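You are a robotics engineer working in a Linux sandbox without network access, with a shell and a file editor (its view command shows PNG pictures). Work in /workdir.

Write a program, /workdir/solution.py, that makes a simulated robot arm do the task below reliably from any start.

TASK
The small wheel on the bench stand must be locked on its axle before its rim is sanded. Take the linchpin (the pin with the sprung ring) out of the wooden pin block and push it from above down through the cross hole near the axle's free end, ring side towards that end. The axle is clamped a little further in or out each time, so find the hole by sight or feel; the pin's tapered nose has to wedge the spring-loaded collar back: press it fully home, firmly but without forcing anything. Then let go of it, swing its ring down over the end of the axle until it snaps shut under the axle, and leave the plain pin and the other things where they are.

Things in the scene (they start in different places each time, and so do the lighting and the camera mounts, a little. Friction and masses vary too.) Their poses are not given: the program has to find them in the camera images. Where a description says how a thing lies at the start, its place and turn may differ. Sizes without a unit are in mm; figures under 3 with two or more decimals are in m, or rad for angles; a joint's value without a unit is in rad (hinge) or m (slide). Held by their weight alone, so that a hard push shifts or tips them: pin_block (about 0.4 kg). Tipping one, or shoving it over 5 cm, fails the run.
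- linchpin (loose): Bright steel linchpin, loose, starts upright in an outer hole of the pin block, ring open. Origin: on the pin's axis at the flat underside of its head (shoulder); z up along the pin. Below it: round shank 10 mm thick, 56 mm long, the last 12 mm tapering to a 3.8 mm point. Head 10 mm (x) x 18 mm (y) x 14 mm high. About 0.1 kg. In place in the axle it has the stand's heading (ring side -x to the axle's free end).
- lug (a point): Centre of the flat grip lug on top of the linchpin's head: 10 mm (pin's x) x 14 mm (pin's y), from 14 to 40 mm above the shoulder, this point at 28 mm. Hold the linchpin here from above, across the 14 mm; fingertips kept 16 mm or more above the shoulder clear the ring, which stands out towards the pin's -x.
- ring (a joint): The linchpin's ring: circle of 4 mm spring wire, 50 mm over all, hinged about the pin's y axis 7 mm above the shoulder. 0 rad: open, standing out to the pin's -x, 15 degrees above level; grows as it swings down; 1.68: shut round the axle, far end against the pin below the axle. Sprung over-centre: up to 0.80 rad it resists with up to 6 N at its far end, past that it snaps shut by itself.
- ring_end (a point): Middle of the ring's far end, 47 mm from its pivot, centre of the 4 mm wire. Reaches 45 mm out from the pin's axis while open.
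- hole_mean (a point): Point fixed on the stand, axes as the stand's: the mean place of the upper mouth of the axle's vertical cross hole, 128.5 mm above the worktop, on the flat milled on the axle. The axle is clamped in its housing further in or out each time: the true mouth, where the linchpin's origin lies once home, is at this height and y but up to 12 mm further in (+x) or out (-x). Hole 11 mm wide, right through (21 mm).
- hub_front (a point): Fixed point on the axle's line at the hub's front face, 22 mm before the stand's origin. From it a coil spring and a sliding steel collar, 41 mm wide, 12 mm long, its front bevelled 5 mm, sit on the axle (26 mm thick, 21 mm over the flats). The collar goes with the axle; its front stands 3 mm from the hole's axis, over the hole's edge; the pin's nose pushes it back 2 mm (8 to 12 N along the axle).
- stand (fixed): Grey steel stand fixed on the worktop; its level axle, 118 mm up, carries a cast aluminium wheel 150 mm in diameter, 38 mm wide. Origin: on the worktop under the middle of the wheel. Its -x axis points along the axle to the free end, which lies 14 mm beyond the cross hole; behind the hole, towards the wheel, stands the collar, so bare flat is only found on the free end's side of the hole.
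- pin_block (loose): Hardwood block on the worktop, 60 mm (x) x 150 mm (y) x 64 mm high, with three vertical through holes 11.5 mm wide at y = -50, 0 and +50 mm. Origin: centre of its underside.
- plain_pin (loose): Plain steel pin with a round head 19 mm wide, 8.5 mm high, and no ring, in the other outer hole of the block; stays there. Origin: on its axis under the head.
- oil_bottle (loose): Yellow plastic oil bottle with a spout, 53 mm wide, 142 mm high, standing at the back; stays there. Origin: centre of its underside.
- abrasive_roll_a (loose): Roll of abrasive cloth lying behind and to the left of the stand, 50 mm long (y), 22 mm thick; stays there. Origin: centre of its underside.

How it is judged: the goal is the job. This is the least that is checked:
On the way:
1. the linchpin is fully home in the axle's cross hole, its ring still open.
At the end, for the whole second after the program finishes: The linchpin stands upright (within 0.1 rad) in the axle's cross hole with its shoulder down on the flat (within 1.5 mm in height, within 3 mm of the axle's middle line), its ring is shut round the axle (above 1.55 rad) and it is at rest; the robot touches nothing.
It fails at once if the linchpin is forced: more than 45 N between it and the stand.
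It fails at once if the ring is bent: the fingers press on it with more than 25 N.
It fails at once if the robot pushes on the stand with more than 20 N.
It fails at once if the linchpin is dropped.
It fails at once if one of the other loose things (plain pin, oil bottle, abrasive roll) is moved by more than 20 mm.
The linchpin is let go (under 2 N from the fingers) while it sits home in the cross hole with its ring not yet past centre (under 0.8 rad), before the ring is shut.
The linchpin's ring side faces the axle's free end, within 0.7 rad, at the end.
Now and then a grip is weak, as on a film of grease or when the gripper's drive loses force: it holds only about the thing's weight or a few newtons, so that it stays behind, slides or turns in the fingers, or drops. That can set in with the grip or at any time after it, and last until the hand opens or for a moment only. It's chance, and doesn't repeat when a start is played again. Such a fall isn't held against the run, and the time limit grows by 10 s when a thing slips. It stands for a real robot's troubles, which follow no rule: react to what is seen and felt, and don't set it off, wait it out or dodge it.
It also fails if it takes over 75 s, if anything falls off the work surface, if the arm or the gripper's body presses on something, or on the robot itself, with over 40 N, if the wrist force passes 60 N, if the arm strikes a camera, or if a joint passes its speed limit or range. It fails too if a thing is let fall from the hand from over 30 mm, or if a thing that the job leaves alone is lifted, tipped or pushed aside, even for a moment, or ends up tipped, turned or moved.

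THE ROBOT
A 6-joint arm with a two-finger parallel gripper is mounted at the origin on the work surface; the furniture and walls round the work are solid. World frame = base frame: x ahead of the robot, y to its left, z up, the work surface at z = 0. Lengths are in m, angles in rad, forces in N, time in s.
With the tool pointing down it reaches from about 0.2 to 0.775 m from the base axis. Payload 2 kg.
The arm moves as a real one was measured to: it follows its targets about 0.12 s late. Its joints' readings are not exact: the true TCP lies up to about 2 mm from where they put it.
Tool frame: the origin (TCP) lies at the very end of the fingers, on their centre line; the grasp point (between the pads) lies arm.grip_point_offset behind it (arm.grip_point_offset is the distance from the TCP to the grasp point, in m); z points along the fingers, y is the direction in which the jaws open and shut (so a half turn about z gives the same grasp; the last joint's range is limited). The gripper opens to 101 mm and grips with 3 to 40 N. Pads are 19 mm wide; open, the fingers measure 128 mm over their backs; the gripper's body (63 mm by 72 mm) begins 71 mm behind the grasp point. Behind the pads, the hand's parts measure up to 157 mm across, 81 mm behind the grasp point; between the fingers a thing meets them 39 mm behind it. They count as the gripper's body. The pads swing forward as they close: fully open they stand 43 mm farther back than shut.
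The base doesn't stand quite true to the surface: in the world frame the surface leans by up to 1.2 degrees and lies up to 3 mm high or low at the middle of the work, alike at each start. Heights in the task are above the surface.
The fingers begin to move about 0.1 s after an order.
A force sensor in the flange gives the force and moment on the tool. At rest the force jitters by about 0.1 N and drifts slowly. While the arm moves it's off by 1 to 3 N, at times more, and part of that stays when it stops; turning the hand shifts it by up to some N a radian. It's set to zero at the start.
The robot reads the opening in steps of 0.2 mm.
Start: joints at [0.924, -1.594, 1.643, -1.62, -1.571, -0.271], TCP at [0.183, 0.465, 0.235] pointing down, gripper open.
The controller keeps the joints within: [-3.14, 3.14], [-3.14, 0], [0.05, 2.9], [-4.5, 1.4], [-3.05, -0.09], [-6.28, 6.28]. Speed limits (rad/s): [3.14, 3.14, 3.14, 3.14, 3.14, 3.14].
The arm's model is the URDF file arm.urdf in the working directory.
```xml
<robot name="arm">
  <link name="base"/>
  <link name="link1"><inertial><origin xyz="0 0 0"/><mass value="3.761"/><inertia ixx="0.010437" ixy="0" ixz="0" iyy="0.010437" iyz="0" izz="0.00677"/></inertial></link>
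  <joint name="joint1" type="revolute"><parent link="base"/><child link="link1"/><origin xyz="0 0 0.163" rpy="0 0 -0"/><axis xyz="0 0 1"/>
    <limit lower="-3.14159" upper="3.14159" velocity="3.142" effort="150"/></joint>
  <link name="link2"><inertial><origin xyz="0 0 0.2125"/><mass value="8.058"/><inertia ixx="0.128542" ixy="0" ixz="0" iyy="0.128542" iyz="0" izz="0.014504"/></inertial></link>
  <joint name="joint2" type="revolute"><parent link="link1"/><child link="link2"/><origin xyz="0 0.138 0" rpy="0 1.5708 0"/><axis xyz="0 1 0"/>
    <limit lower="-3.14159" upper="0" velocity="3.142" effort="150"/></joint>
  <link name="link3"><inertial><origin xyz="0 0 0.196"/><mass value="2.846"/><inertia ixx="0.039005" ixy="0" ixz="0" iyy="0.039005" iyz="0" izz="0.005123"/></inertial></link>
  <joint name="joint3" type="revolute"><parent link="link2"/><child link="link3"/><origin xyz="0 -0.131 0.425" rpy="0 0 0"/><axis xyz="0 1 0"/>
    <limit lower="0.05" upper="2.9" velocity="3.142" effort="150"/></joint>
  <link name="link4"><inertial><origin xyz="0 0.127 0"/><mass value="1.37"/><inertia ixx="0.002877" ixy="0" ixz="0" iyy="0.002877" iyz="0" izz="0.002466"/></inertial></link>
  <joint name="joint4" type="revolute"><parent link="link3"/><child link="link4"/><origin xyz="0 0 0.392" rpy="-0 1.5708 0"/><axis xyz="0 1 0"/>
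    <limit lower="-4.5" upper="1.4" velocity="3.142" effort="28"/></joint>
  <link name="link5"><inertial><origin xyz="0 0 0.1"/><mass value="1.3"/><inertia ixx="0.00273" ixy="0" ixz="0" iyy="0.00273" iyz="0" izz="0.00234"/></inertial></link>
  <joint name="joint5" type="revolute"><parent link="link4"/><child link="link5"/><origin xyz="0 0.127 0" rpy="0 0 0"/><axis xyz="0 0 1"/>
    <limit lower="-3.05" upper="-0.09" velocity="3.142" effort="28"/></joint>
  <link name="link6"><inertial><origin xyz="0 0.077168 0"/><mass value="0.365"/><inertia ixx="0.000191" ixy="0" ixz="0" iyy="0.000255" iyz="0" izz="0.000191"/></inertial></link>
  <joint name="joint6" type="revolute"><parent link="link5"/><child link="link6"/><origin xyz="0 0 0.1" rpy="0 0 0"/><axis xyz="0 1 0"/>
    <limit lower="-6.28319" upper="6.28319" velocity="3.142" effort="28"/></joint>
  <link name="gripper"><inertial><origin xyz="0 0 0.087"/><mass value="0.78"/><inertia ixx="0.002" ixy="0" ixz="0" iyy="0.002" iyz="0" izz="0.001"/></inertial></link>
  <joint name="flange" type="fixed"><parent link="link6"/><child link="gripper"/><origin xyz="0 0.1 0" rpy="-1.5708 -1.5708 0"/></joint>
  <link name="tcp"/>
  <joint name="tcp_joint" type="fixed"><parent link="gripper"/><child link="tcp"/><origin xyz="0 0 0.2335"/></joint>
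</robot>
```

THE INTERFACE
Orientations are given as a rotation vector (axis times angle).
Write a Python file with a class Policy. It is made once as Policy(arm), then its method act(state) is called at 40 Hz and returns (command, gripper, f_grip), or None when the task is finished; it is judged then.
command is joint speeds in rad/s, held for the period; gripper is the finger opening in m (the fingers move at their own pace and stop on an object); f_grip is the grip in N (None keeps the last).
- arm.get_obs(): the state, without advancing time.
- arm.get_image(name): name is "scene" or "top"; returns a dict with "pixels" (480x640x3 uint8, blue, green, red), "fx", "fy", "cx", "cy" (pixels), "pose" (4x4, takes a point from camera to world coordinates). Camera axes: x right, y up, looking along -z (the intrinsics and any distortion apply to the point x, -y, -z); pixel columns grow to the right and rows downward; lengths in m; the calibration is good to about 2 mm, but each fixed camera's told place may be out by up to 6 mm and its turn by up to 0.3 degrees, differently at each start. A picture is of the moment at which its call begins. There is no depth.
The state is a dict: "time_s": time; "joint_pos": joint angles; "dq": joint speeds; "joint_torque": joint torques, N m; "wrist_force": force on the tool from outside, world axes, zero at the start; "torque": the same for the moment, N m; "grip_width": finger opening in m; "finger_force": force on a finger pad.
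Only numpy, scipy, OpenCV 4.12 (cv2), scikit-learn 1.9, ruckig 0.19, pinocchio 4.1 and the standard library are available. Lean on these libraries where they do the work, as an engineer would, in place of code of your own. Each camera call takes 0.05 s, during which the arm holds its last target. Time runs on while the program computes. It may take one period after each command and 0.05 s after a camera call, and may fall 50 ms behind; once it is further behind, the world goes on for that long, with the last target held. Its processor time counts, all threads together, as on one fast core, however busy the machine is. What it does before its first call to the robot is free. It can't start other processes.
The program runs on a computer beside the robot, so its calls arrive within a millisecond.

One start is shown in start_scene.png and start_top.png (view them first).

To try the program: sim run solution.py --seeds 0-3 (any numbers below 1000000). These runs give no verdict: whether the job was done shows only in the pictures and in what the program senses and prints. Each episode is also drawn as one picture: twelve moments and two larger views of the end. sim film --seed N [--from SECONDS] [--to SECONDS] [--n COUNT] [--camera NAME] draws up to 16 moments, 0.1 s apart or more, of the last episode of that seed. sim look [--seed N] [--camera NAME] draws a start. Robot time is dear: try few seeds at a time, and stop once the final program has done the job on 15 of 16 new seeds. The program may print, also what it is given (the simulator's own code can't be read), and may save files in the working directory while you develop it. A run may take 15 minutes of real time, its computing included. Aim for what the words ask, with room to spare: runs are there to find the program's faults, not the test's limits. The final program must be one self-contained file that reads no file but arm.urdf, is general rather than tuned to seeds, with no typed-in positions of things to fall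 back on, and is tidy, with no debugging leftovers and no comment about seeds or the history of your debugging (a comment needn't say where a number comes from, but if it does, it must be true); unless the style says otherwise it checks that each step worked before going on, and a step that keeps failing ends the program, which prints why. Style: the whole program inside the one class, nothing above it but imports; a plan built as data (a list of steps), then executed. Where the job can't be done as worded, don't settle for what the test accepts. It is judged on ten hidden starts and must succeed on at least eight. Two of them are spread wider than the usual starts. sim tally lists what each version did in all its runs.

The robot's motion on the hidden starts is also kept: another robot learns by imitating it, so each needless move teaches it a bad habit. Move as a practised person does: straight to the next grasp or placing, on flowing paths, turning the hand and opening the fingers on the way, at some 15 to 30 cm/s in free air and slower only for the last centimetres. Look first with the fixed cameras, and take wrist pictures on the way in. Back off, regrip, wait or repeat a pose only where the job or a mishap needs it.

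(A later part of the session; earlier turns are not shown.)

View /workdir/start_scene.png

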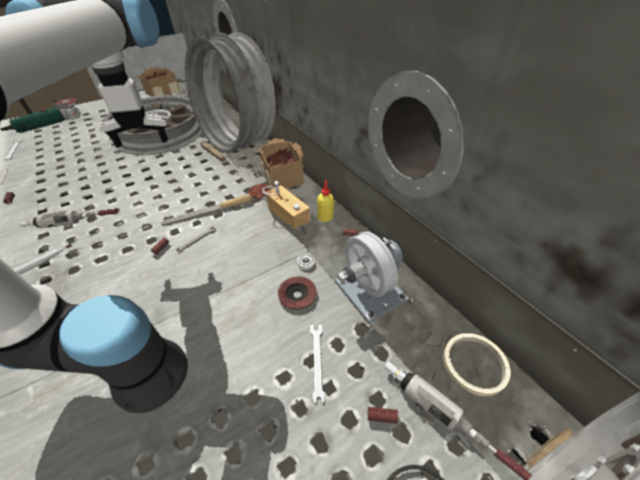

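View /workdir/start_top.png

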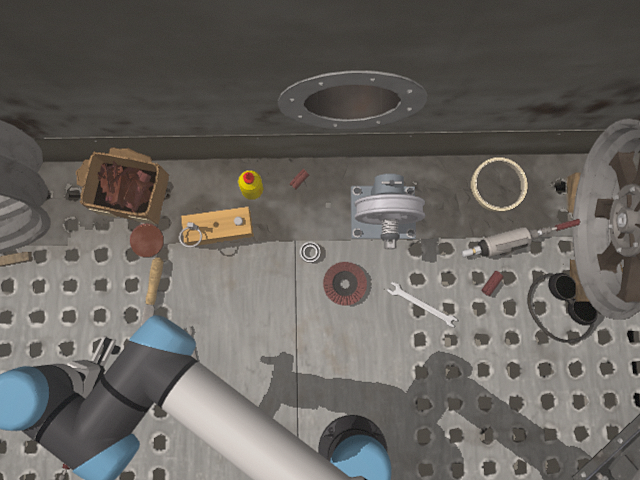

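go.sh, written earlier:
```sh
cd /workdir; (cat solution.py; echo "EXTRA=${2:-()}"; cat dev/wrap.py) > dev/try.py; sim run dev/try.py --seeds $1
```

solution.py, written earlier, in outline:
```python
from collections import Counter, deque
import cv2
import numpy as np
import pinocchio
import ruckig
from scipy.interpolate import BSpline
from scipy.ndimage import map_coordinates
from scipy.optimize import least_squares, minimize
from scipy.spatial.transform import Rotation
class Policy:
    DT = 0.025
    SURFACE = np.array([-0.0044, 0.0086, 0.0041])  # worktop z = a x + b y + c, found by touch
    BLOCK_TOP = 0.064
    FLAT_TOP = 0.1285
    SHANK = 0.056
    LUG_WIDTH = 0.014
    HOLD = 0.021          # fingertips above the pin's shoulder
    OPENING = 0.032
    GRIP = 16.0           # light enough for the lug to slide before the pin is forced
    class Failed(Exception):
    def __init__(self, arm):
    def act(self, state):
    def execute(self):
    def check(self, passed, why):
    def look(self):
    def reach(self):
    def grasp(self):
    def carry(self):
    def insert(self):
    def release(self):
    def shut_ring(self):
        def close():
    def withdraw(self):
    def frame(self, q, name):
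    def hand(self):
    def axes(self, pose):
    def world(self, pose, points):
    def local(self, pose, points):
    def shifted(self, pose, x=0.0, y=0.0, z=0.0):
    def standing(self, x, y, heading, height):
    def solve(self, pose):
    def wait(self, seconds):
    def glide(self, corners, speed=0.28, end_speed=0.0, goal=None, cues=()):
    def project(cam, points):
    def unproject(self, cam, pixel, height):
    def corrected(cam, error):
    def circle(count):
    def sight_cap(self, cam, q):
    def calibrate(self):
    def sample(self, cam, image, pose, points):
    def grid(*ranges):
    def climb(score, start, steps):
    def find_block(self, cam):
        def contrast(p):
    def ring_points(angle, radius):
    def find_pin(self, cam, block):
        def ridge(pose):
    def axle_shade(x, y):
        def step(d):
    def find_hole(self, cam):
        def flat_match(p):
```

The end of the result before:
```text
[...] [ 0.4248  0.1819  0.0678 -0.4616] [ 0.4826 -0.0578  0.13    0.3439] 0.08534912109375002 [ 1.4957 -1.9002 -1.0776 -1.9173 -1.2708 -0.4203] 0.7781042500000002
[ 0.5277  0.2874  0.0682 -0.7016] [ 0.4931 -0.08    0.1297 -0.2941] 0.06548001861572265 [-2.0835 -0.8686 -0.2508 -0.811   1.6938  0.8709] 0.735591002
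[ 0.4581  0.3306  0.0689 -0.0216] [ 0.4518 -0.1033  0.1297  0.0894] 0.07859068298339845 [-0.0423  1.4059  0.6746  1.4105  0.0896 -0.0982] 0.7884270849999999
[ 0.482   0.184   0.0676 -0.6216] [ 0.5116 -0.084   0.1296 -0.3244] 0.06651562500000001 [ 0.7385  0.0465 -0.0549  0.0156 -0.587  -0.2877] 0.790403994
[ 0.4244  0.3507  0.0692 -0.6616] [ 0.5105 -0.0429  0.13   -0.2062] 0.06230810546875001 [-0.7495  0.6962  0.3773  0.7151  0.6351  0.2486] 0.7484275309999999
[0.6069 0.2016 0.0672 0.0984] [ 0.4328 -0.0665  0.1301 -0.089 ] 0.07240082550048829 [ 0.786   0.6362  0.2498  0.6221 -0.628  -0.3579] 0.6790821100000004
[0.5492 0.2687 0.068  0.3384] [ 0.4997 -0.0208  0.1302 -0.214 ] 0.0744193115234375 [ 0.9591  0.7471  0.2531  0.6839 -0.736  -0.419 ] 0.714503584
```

```bash
cd /workdir; cat > dev/show.py <<'E'
import sys,pickle,numpy as np
sys.path.insert(0,'.'); from solution import Policy
np.set_printoptions(precision=1,suppress=True,linewidth=170,floatmode='fixed')
P=Policy(None)
log,pics=pickle.load(open('dev/runs/%s.pkl'%sys.argv[1],'rb'))
st=sys.argv[2].split(',');n=int(sys.argv[3]) if len(sys.argv)>3 else 2
L=[l for l in log if l['stage'] in st]
f0=L[0]['wrist_force']
for l in L[::n]:
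    ref=l['pin'] if l['stage'] in('reach','grasp') else l['hole']
    print('%.2f'%l['time_s'],l['stage'],P.local(ref,l['hand'][:3])*1e3,'F',(l['wrist_force']-f0)@P.axes(ref),'w %.1f ff %.1f'%(l['grip_width']*1e3,l['finger_force']))
E
sh dev/go.sh 0 '("insert","release","withdraw")'; python dev/show.py 0 grasp 1;  python dev/show.py 0 'insert,release,shut ring' 2
```

```text
seed 0: ran (13.72 s, 0.23 s of it while the program computed)
  peaks (forces smoothed over 0.04 s; joint_speed as a share of its limit): {'wrist_N': 19.99, 'joint_speed': 0.22}
  printed:
    log 0
seed 0 drawn, picture: /workdir/pics/film_13_0.png
1 run
2.62 grasp [-0.1 -0.1 21.7] F [0.0 0.0 0.0] w 32.0 ff 0.0
2.65 grasp [-0.1 -0.1 21.4] F [0.1 0.4 0.0] w 32.0 ff 0.0
2.67 grasp [-0.1 -0.1 21.2] F [-0.2  0.5  0.1] w 32.0 ff 0.0
2.70 grasp [-0.1 -0.0 21.1] F [-0.3  0.6  0.0] w 32.0 ff 0.0
2.73 grasp [-0.4 -0.4 21.1] F [-0.4  0.4 -0.3] w 32.0 ff 0.0
2.80 grasp [-0.4 -0.4 21.0] F [-0.0  0.3  0.1] w 23.8 ff 0.0
2.83 grasp [-0.4 -0.4 21.0] F [-0.3  0.3  0.0] w 20.6 ff 0.0
2.85 grasp [-0.4 -0.4 21.0] F [-0.5  0.1  0.1] w 17.4 ff 0.0
2.88 grasp [-0.3 -0.3 21.0] F [-0.5  1.2  0.9] w 14.4 ff 1.2
5.60 insert [-0.2  0.0 88.6] F [0.0 0.0 0.0] w 13.2 ff 15.6
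5.70 insert [-0.1  0.0 85.7] F [0.2 0.0 0.1] w 13.2 ff 15.6
5.75 insert [-0.1  0.0 84.9] F [ 0.8 -0.0  0.4] w 13.2 ff 15.6
5.80 insert [-0.1  0.0 84.0] F [0.5 0.4 0.2] w 13.2 ff 15.6
5.85 insert [-0.1  0.0 83.0] F [0.5 0.2 0.0] w 13.2 ff 15.6
5.90 insert [-0.1  0.0 82.1] F [ 0.7 -0.3  0.6] w 13.2 ff 15.6
5.95 insert [-0.1  0.0 81.2] F [1.1 0.2 0.3] w 13.2 ff 15.6
6.00 insert [-0.1  0.0 80.3] F [0.9 0.8 0.6] w 13.2 ff 15.6
6.05 insert [-0.1  0.0 79.5] F [0.3 0.2 0.4] w 13.2 ff 15.6
6.10 insert [-0.1  0.0 78.8] F [0.3 0.9 0.3] w 13.2 ff 15.6
6.15 insert [-0.1  0.0 78.0] F [0.5 0.4 0.2] w 13.2 ff 15.6
6.20 insert [-0.1  0.0 77.3] F [0.5 0.3 0.4] w 13.2 ff 15.6
6.25 insert [-0.1  0.0 76.5] F [0.1 0.0 0.3] w 13.2 ff 15.6
6.30 insert [-0.1  0.0 75.8] F [-0.0 -0.1  0.4] w 13.2 ff 15.6
6.35 insert [-0.1  0.0 75.0] F [-0.0  0.4  1.0] w 13.2 ff 15.6
6.40 insert [-0.1  0.0 74.3] F [-0.2  0.1  0.6] w 13.2 ff 15.7
6.45 insert [-0.1  0.0 73.5] F [-0.5  0.4  1.0] w 13.2 ff 15.7
6.50 insert [-0.1  0.0 72.8] F [-0.9  0.2  1.3] w 13.2 ff 15.7
6.55 insert [-0.1  0.0 72.1] F [-1.0 -0.3  1.4] w 13.2 ff 15.7
6.60 insert [-0.2  0.0 71.3] F [-0.8  0.0  1.6] w 13.2 ff 15.7
6.65 insert [-0.2  0.0 70.6] F [-0.8  0.3  1.5] w 13.2 ff 15.7
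6.70 insert [-0.2  0.0 69.8] F [-0.6  0.7  1.2] w 13.2 ff 15.6
6.75 insert [-0.2 -0.0 69.0] F [-1.0  0.4  2.2] w 13.2 ff 15.7
6.80 insert [-0.2 -0.0 68.3] F [-1.5 -0.1  3.1] w 13.2 ff 15.8
6.85 insert [-0.2 -0.1 67.7] F [-0.8 -0.0  4.6] w 13.2 ff 16.0
6.90 insert [-0.1 -0.1 67.0] F [-1.6 -0.3  6.9] w 13.2 ff 16.2
6.95 insert [ 0.0 -0.1 66.3] F [-1.7 -0.2  8.9] w 13.2 ff 16.5
7.00 insert [ 0.1 -0.2 65.5] F [-1.7  0.1 12.3] w 13.2 ff 17.0
7.05 insert [ 0.3 -0.2 64.5] F [-0.6 -0.9 11.3] w 13.2 ff 16.6
7.10 insert [ 0.2 -0.2 62.9] F [-1.4 -0.1 11.1] w 13.2 ff 16.8
7.15 insert [ 0.2 -0.3 61.2] F [-1.1 -0.3 11.5] w 13.2 ff 16.8
7.20 insert [ 0.2 -0.3 59.4] F [-1.2 -0.4 10.8] w 13.2 ff 16.8
7.25 insert [ 0.1 -0.3 57.5] F [-1.2 -0.6 10.0] w 13.2 ff 16.8
7.30 insert [ 0.1 -0.3 55.5] F [-1.0 -1.0 10.5] w 13.2 ff 16.8
7.35 insert [ 0.1 -0.3 53.5] F [-0.7 -0.5 11.3] w 13.2 ff 16.8
7.40 insert [ 0.0 -0.3 51.5] F [-1.4 -0.7 11.4] w 13.2 ff 16.8
7.45 insert [ 0.0 -0.3 49.5] F [-1.5 -0.5 10.6] w 13.2 ff 16.8
7.50 insert [-0.0 -0.3 47.5] F [-1.5 -0.6 10.9] w 13.2 ff 16.8
7.55 insert [-0.1 -0.4 45.4] F [-1.3 -0.1 10.6] w 13.2 ff 16.8
7.60 insert [-0.1 -0.4 43.4] F [-1.6 -0.4 10.0] w 13.2 ff 16.7
7.65 insert [-0.1 -0.4 41.4] F [-1.4 -0.9 11.5] w 13.2 ff 16.9
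7.70 insert [-0.1 -0.4 39.5] F [-0.9 -0.3 10.9] w 13.2 ff 16.8
7.75 insert [-0.0 -0.4 37.5] F [-1.1 -0.4 11.4] w 13.2 ff 16.9
7.80 insert [-0.0 -0.4 35.6] F [-0.5  0.2 11.5] w 13.2 ff 16.9
7.85 insert [-0.1 -0.4 33.6] F [-0.3 -0.3 11.6] w 13.2 ff 16.9
7.90 insert [-0.1 -0.4 31.8] F [-0.8  0.2 11.7] w 13.2 ff 16.9
7.95 insert [-0.1 -0.4 30.3] F [-0.7 -0.2 11.6] w 13.2 ff 16.9
8.00 insert [-0.1 -0.4 29.0] F [-0.7 -0.6 11.5] w 13.2 ff 16.9
8.05 insert [-0.1 -0.4 27.9] F [-0.4  0.2 11.1] w 13.2 ff 16.9
8.10 insert [-0.1 -0.4 26.9] F [-0.2  0.3 11.9] w 13.2 ff 16.9
8.15 insert [-0.1 -0.4 26.1] F [-0.8 -0.3 12.2] w 13.2 ff 16.9
8.20 insert [-0.0 -0.4 25.6] F [-2.1 -0.1 16.9] w 13.2 ff 17.5
8.25 insert [-0.1 -0.4 25.1] F [ 0.3 -0.9  5.2] w 13.2 ff 16.1
8.30 insert [-0.3 -0.4 24.4] F [ 0.5 -0.5  7.8] w 13.2 ff 16.4
8.35 insert [-0.3 -0.4 24.1] F [-0.9 -0.9 11.3] w 13.2 ff 16.7
8.40 insert [-0.2 -0.4 23.9] F [-1.2 -0.6 11.8] w 13.2 ff 16.9
8.45 insert [-0.2 -0.4 23.6] F [-1.4 -0.2 11.9] w 13.2 ff 16.9
8.50 insert [-0.3 -0.4 23.3] F [-1.0  0.0 11.7] w 13.2 ff 16.9
8.55 insert [-0.3 -0.4 23.0] F [-1.2 -0.2 11.5] w 13.2 ff 16.9
8.60 insert [-0.3 -0.4 22.7] F [-0.9 -0.3 11.6] w 13.2 ff 16.9
8.65 insert [-0.3 -0.4 22.4] F [-0.6 -0.7 11.0] w 13.2 ff 16.8
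8.70 insert [-0.3 -0.4 22.1] F [-0.6 -0.2 11.4] w 13.2 ff 16.8
8.75 insert [-0.3 -0.4 21.8] F [-0.6  0.0 11.1] w 13.2 ff 16.8
8.80 insert [-0.3 -0.4 21.5] F [-0.4  0.0 11.2] w 13.2 ff 16.8
8.85 insert [-0.3 -0.4 21.2] F [-0.8  0.1 11.0] w 13.2 ff 16.8
8.90 insert [-0.3 -0.4 20.9] F [-0.8 -0.1 11.0] w 13.2 ff 16.8
8.95 insert [-0.3 -0.4 20.7] F [-2.4  0.1 16.1] w 13.2 ff 17.4
9.00 insert [-0.2 -0.4 20.7] F [-3.3  0.2 19.6] w 13.2 ff 17.8
9.05 insert [-0.2 -0.4 20.6] F [-3.8  0.1 21.2] w 13.2 ff 18.0
9.10 insert [-0.2 -0.5 20.6] F [-3.8  0.6 21.2] w 13.2 ff 18.1
9.20 release [-0.2 -0.5 20.6] F [-2.6  0.5 20.2] w 13.2 ff 18.0
9.25 release [-0.3 -0.5 20.6] F [-2.5  0.6 20.4] w 13.2 ff 18.0
9.30 release [-0.4 -0.4 20.4] F [0.4 0.2 1.0] w 15.4 ff 0.0
9.35 shut ring [-1.0 -0.4 19.5] F [0.8 0.3 1.0] w 21.4 ff 0.0
9.40 shut ring [-1.2 -0.4 19.3] F [0.8 0.3 1.1] w 25.8 ff 0.0
9.45 shut ring [-1.4 -0.4 19.5] F [0.7 0.3 1.0] w 26.0 ff 0.0
9.50 shut ring [-1.9 -0.4 20.2] F [0.5 0.1 0.6] w 26.0 ff 0.0
9.55 shut ring [-2.7 -0.4 21.6] F [1.0 0.2 0.4] w 26.0 ff 0.0
9.60 shut ring [-4.3 -0.4 23.7] F [ 1.9 -0.1  1.7] w 26.0 ff 0.0
9.65 shut ring [-6.7 -0.4 26.6] F [ 1.9 -0.6  1.1] w 26.0 ff 0.0
9.70 shut ring [-10.0  -0.5  29.9] F [1.2 0.4 0.8] w 26.0 ff 0.0
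9.75 shut ring [-14.3  -0.5  32.9] F [ 1.0 -0.5  1.3] w 26.0 ff 0.0
9.80 shut ring [-19.4  -0.5  35.4] F [0.8 0.5 1.6] w 21.0 ff 0.0
9.85 shut ring [-24.8  -0.5  36.8] F [0.6 0.2 2.3] w 14.6 ff 0.0
9.90 shut ring [-30.1  -0.5  36.9] F [-0.7  0.4  1.5] w 8.2 ff 0.0
9.95 shut ring [-34.4  -0.5  35.6] F [-0.4  0.4  1.3] w 2.6 ff 0.0
10.00 shut ring [-37.3  -0.4  33.3] F [-0.3  0.7  0.8] w 2.0 ff 0.0
10.05 shut ring [-38.9  -0.4  30.8] F [-0.4  0.9  1.0] w 2.0 ff 0.0
10.10 shut ring [-39.6  -0.4  28.2] F [0.7 0.5 1.7] w 2.0 ff 0.0
10.15 shut ring [-39.9  -0.4  25.7] F [0.3 1.0 0.9] w 2.0 ff 0.0
10.20 shut ring [-40.1  -0.4  23.2] F [-0.0  0.3  0.9] w 2.0 ff 0.0
10.25 shut ring [-40.1  -0.4  20.7] F [-0.6  0.0  1.6] w 2.0 ff 0.0
10.30 shut ring [-40.2  -0.4  18.2] F [-2.1 -0.1  5.5] w 2.0 ff 1.8
10.35 shut ring [-40.3  -0.4  15.8] F [-2.5 -0.5  5.1] w 2.0 ff 2.0
10.40 shut ring [-40.3  -0.4  13.4] F [-3.4  0.6  5.9] w 2.0 ff 2.2
10.45 shut ring [-40.3  -0.4  10.9] F [-3.4  0.8  5.4] w 2.0 ff 2.3
10.50 shut ring [-40.3  -0.4   8.5] F [-3.1  0.3  6.7] w 2.0 ff 2.3
10.55 shut ring [-40.3  -0.4   6.0] F [-2.8  0.4  6.5] w 2.0 ff 2.3
10.60 shut ring [-40.3  -0.4   3.6] F [-1.7  0.4  6.5] w 2.0 ff 2.3
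10.65 shut ring [-40.2  -0.4   1.2] F [-0.4  0.2  6.6] w 2.0 ff 2.3
10.70 shut ring [-40.0  -0.4  -1.2] F [1.5 0.5 6.8] w 2.0 ff 2.3
10.75 shut ring [-39.8  -0.5  -3.6] F [ 2.4 -0.1  6.7] w 2.0 ff 2.4
10.80 shut ring [-39.5  -0.5  -5.9] F [ 3.4 -0.4  6.4] w 2.0 ff 2.4
10.85 shut ring [-39.5  -0.5  -8.3] F [3.3 0.0 5.3] w 2.0 ff 2.2
10.90 shut ring [-39.5  -0.5 -10.9] F [3.6 0.5 4.6] w 2.0 ff 1.7
10.95 shut ring [-39.7  -0.5 -13.5] F [2.3 0.3 2.6] w 2.0 ff 0.7
11.00 shut ring [-40.1  -0.5 -16.2] F [0.7 0.3 0.6] w 2.0 ff 0.0
11.05 shut ring [-40.2  -0.5 -18.7] F [1.1 0.6 1.4] w 2.0 ff 0.0
11.10 shut ring [-40.2  -0.5 -21.2] F [ 0.7 -0.7  1.0] w 2.0 ff 0.0
11.15 shut ring [-40.2  -0.4 -23.6] F [-0.1  0.0  0.7] w 2.0 ff 0.0
11.20 shut ring [-40.2  -0.4 -25.6] F [-0.3  0.5  0.7] w 2.0 ff 0.0
```

View /workdir/pics/film_13_0.png

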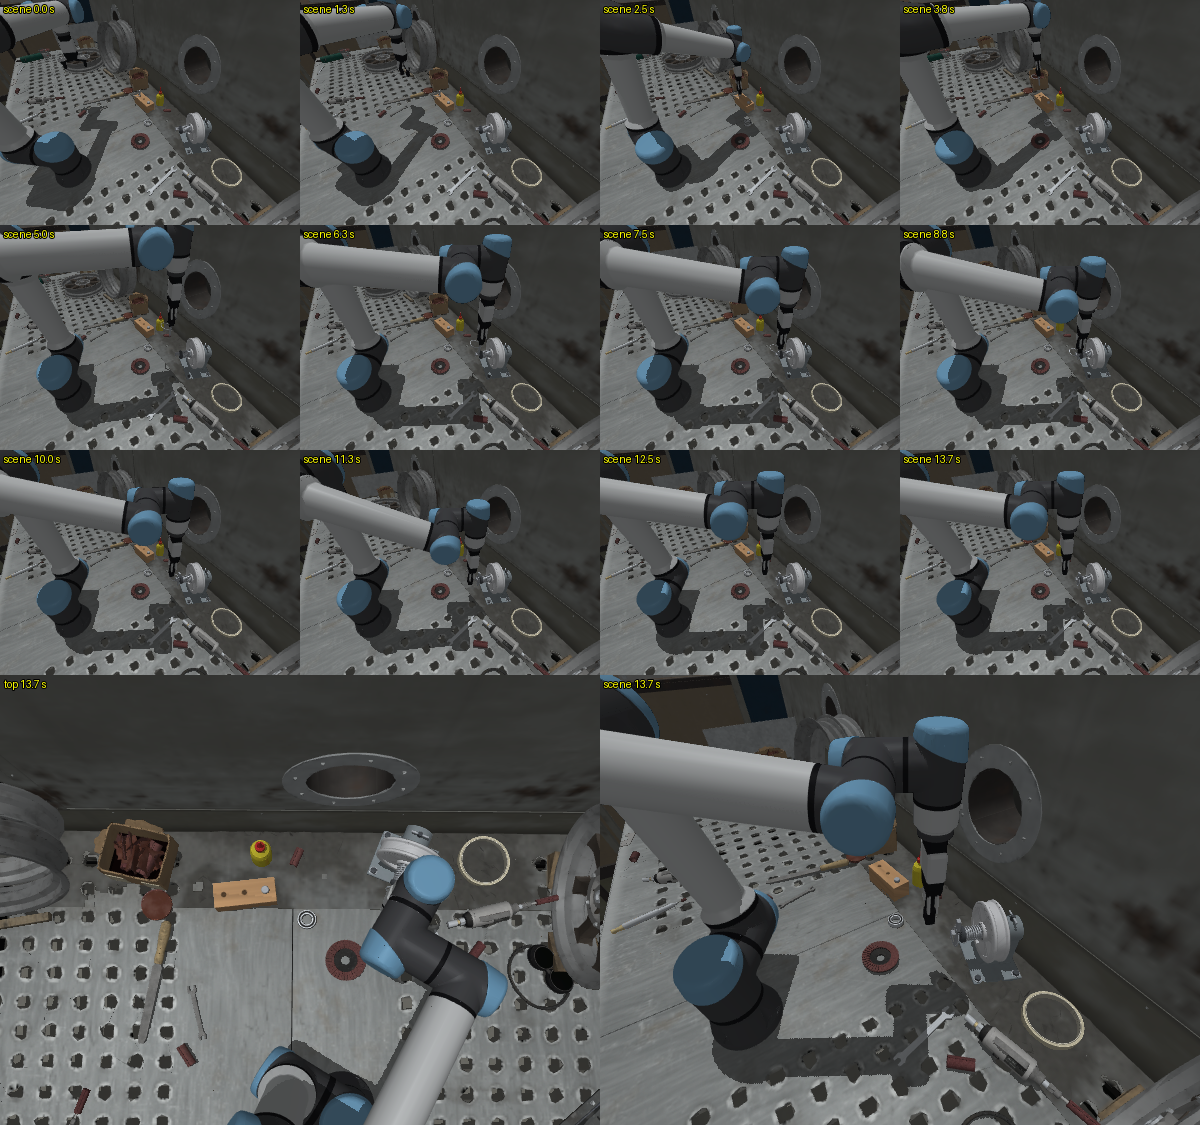

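```bash
cd /workdir; sh dev/go.sh 1-5 '("insert","release","withdraw")'; cat > dev/crops.py <<'E'
import sys,pickle,numpy as np,cv2
sys.path.insert(0,'.'); from solution import Policy
P=Policy(None);R=[]
for k in sys.argv[1:]:
    log,pics=pickle.load(open('dev/runs/%s.pkl'%k,'rb'));r=[]
    for n,st,c,stage in pics:
        if n=='scene':
            u,v=P.project(c,log[-1]['hole'][:3]+[0,0,.025]).astype(int)
            r.append(cv2.resize(c['pixels'][v-32:v+32,u-34:u+22],None,fx=6,fy=6,interpolation=cv2.INTER_CUBIC))
    R.append(np.vstack((r+[r[0]*0]*4)[:4]))
cv2.imwrite('dev/a.png',np.hstack(R))
E
python dev/crops.py 0 1 2 3 4 5
```

View /workdir/dev/a.png

```text
seed 1: ran (13.21 s, 0.21 s of it while the program computed)
  peaks (forces smoothed over 0.04 s; joint_speed as a share of its limit): {'wrist_N': 20.33, 'joint_speed': 0.47}
  printed:
    log 1
seed 2: ran (14.91 s, 0.23 s of it while the program computed)
  peaks (forces smoothed over 0.04 s; joint_speed as a share of its limit): {'wrist_N': 16.42, 'joint_speed': 0.29}
  printed:
    log 5
seed 3: ran (13.57 s, 0.2 s of it while the program computed)
  peaks (forces smoothed over 0.04 s; joint_speed as a share of its limit): {'wrist_N': 21.09, 'joint_speed': 0.22}
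  printed:
    log 2
seed 4: ran (13.59 s, 0.24 s of it while the program computed)
  peaks (forces smoothed over 0.04 s; joint_speed as a share of its limit): {'wrist_N': 20.41, 'joint_speed': 0.27}
  printed:
    log 3
seed 5: ran (13.46 s, 0.28 s of it while the program computed)
  peaks (forces smoothed over 0.04 s; joint_speed as a share of its limit): {'wrist_N': 19.73, 'joint_speed': 0.43}
  printed:
    log 4
seed 1 drawn, picture: /workdir/pics/film_18_1.png
seed 2 drawn, picture: /workdir/pics/film_18_2.png
seed 3 drawn, picture: /workdir/pics/film_18_3.png
seed 4 drawn, picture: /workdir/pics/film_18_4.png
seed 5 drawn, picture: /workdir/pics/film_18_5.png
5 run
```

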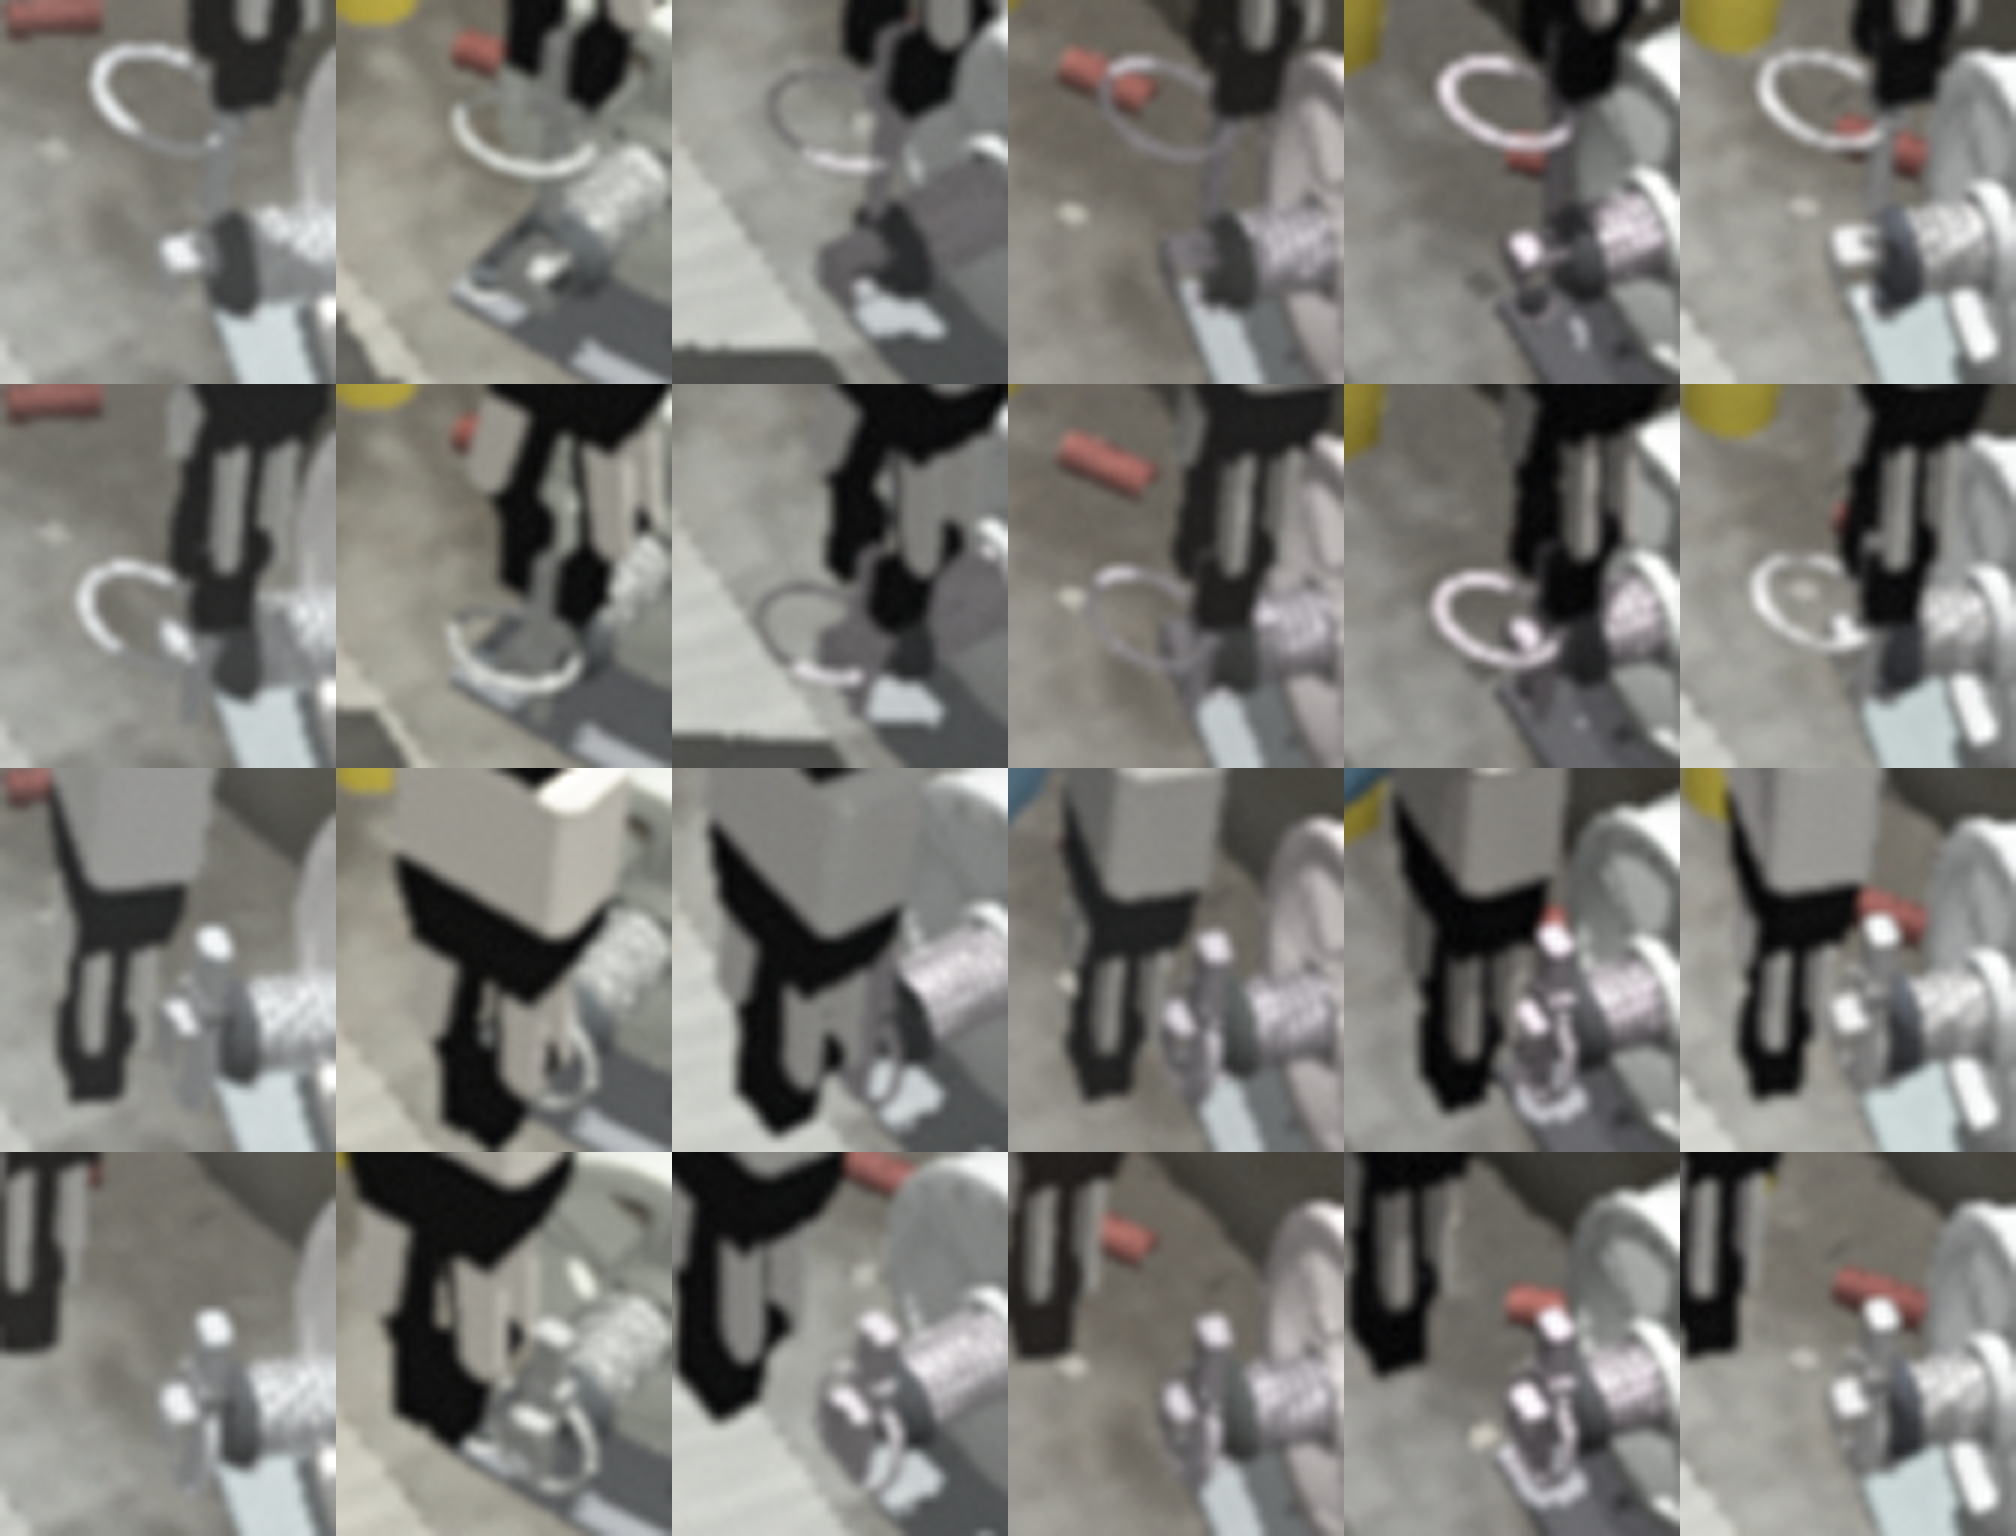

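```bash
cd /workdir; python -c "import matplotlib" ; cat > dev/plot.py <<'E'
import sys,pickle,numpy as np,cv2
sys.path.insert(0,'.'); from solution import Policy
np.set_printoptions(precision=2,suppress=True)
P=Policy(None);R=[]
for k in sys.argv[1:]:
    log,pics=pickle.load(open('dev/runs/%s.pkl'%k,'rb'));im=np.full((250,950,3),255,np.uint8)
    for f in range(-10,41,10): cv2.line(im,(0,190-f*5),(950,190-f*5),(210,)*3)
    for z in range(0,90,10): cv2.line(im,(int((90-z)*7),0),(int((90-z)*7),250),(210,)*3); cv2.putText(im,str(z),(int((90-z)*7),245),0,.4,(0,0,0))
    h=log[-1]['hole']
    for stg,X in (('insert',lambda z:(90-z)*7),('shut ring',lambda z:650+(35-z)*4.5)):
        L=[l for l in log if l['stage']==stg]
        if not L: continue
        if stg!='insert': L=L[int(np.argmax([l['hand'][2] for l in L])):]
        p=np.array([P.local(h,l['hand'][:3]) for l in L])*1e3;F=np.array([l['wrist_force'] for l in L]);F=(F-F[2:8].mean(0))@P.axes(h)
        for y,c in ((F[:,0],(0,0,255)),(F[:,1],(0,160,0)),(F[:,2],(255,0,0)),(np.array([l['finger_force'] for l in L]),(180,180,0))):
            cv2.polylines(im,[np.c_[X(p[:,2]),190-5*y].astype(np.int32)],False,c,1,cv2.LINE_AA)
        if stg=='insert': print(k,'end',p[-1],'hole',h,'w',L[-1]['grip_width'],'t %.1f %.1f'%(L[0]['time_s'],L[-1]['time_s']))
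    cv2.putText(im,k,(5,20),0,.7,(0,0,0));R.append(im)
if len(R)%2:R.append(R[0]*0)
cv2.imwrite('dev/b.png',np.vstack([np.hstack(R[i:i+2]) for i in range(0,len(R),2)]))
E
python dev/plot.py 0 1 2 3 4 5
```

View /workdir/dev/b.png

```text
0 end [-0.18 -0.45 20.61] hole [ 0.5  -0.12  0.13 -0.38] w 0.0132 t 5.6 9.1
1 end [-0.25 -1.05 20.76] hole [ 0.48 -0.06  0.13  0.34] w 0.0132 t 5.1 8.6
2 end [-0.36 -0.36 20.56] hole [ 0.45 -0.1   0.13  0.09] w 0.0132 t 5.5 8.9
3 end [ 0.32 -0.47 20.67] hole [ 0.52 -0.09  0.13 -0.32] w 0.0132 t 5.4 9.0
4 end [ 0.04 -0.65 20.62] hole [ 0.51 -0.04  0.13 -0.17] w 0.0132 t 5.4 8.8
5 end [ 1.69 -0.6  18.7 ] hole [ 0.49 -0.08  0.13 -0.29] w 0.0132 t 5.6 10.3
Traceback (most recent call last):
  File "<string>", line 1, in <module>
    import matplotlib
ModuleNotFoundError: No module named 'matplotlib'
```

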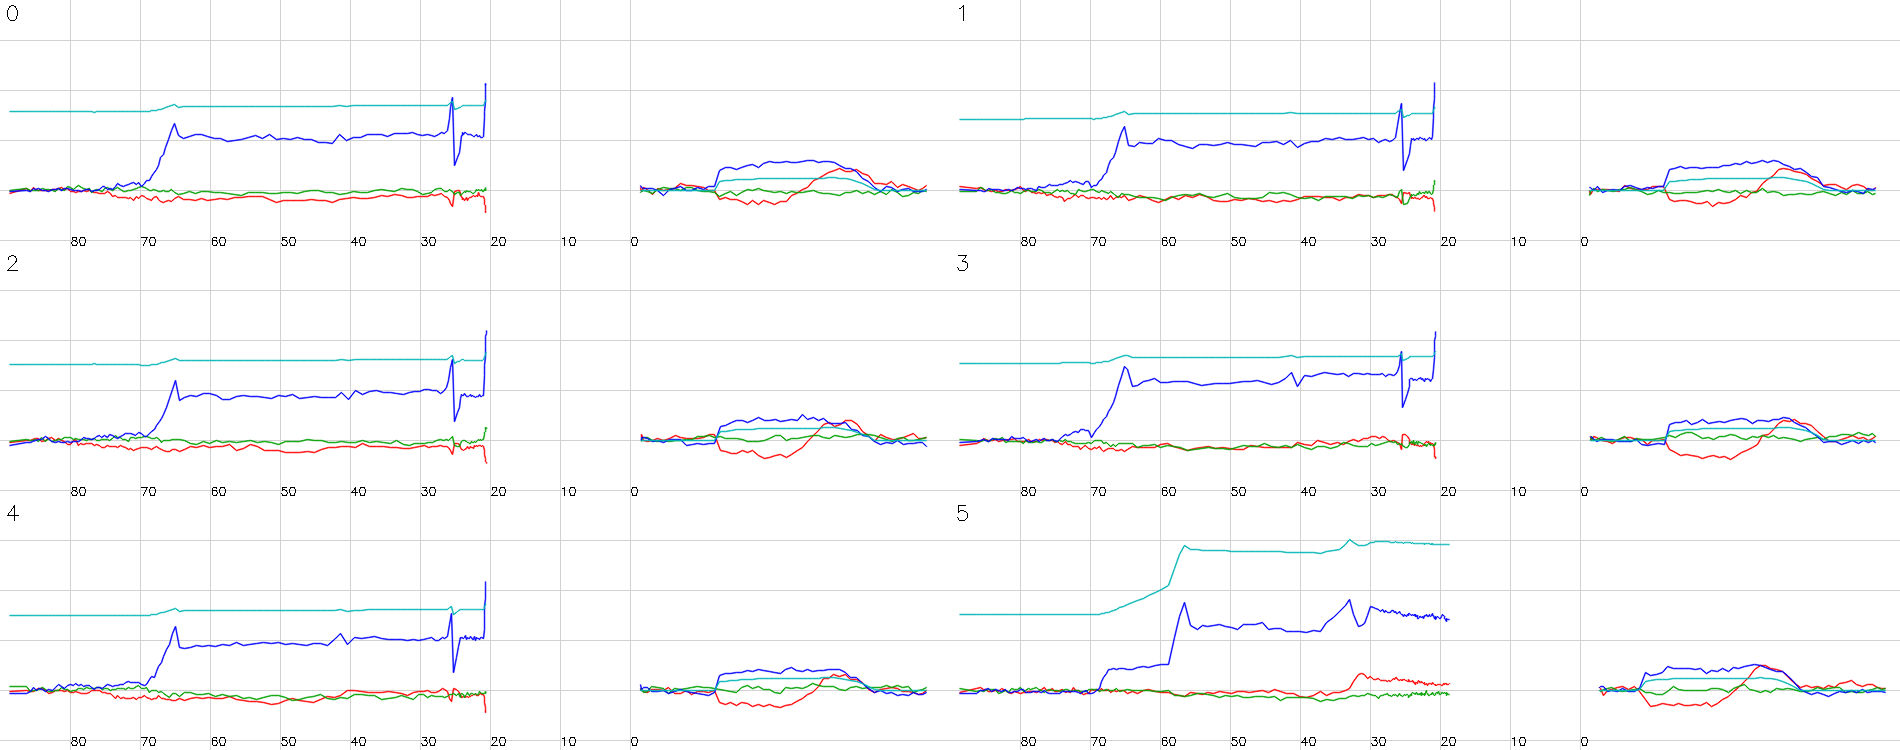

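```bash
cd /workdir; python - <<'E'
import pickle,numpy as np
np.set_printoptions(precision=2,suppress=True)
for k in range(6):
    log,p=pickle.load(open('dev/runs/%d.pkl'%k,'rb'));s=[]
    for l in log:
        if not s or np.any(l['err']!=s[-1]['err']): s.append(l)
    print(k,'pin',[(l['pin']-s[-1]['pin'])[:2]*1e3 for l in s[:-1]],'hole',[(l['hole']-s[-1]['hole'])[:2]*1e3 for l in s[:-1]])
E
mkdir -p dev/looks; for i in $(seq 100 139); do f=$(sim look --seed $i --camera top | awk '{print $2}'); mv $f dev/looks/$i.png; done; python -c "
import cv2;print(cv2.imread('dev/looks/100.png').shape)"
```

```text
0 pin [array([-1.45, -1.72]), array([-0.43, -0.34]), array([-0.01, -0.07])] hole [array([-2.56, -1.86]), array([-0.48, -0.33]), array([ 0.04, -0.12])]
1 pin [array([-1.72,  1.41]), array([-0.07,  0.26]), array([0.02, 0.08])] hole [array([-2.25,  2.04]), array([-0.14,  0.32]), array([-0.05,  0.11])]
2 pin [array([ 0.15, -0.93]), array([-0.35, -0.32]), array([-0.18, -0.1 ])] hole [array([ 0.5 , -1.44]), array([ 0.1, -0.3]), array([ 0.35, -0.09])]
3 pin [array([-4.94,  0.43]), array([-0.34,  0.13]), array([0.03, 0.12])] hole [array([-6.55,  1.51]), array([-0.45,  0.23]), array([-0.06,  0.16])]
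4 pin [array([-1.95,  0.19]), array([-0.26,  0.4 ]), array([0.09, 0.38])] hole [array([-3.63,  1.02]), array([-0.92,  0.72]), array([-0.52,  0.6 ])]
5 pin [array([ 0.88, -0.76]), array([ 0.2 , -0.41]), array([ 0.01, -0.02])] hole [array([ 0.83, -1.3 ]), array([ 0.09, -0.55]), array([-0.02, -0.06])]
(480, 640, 3)
```

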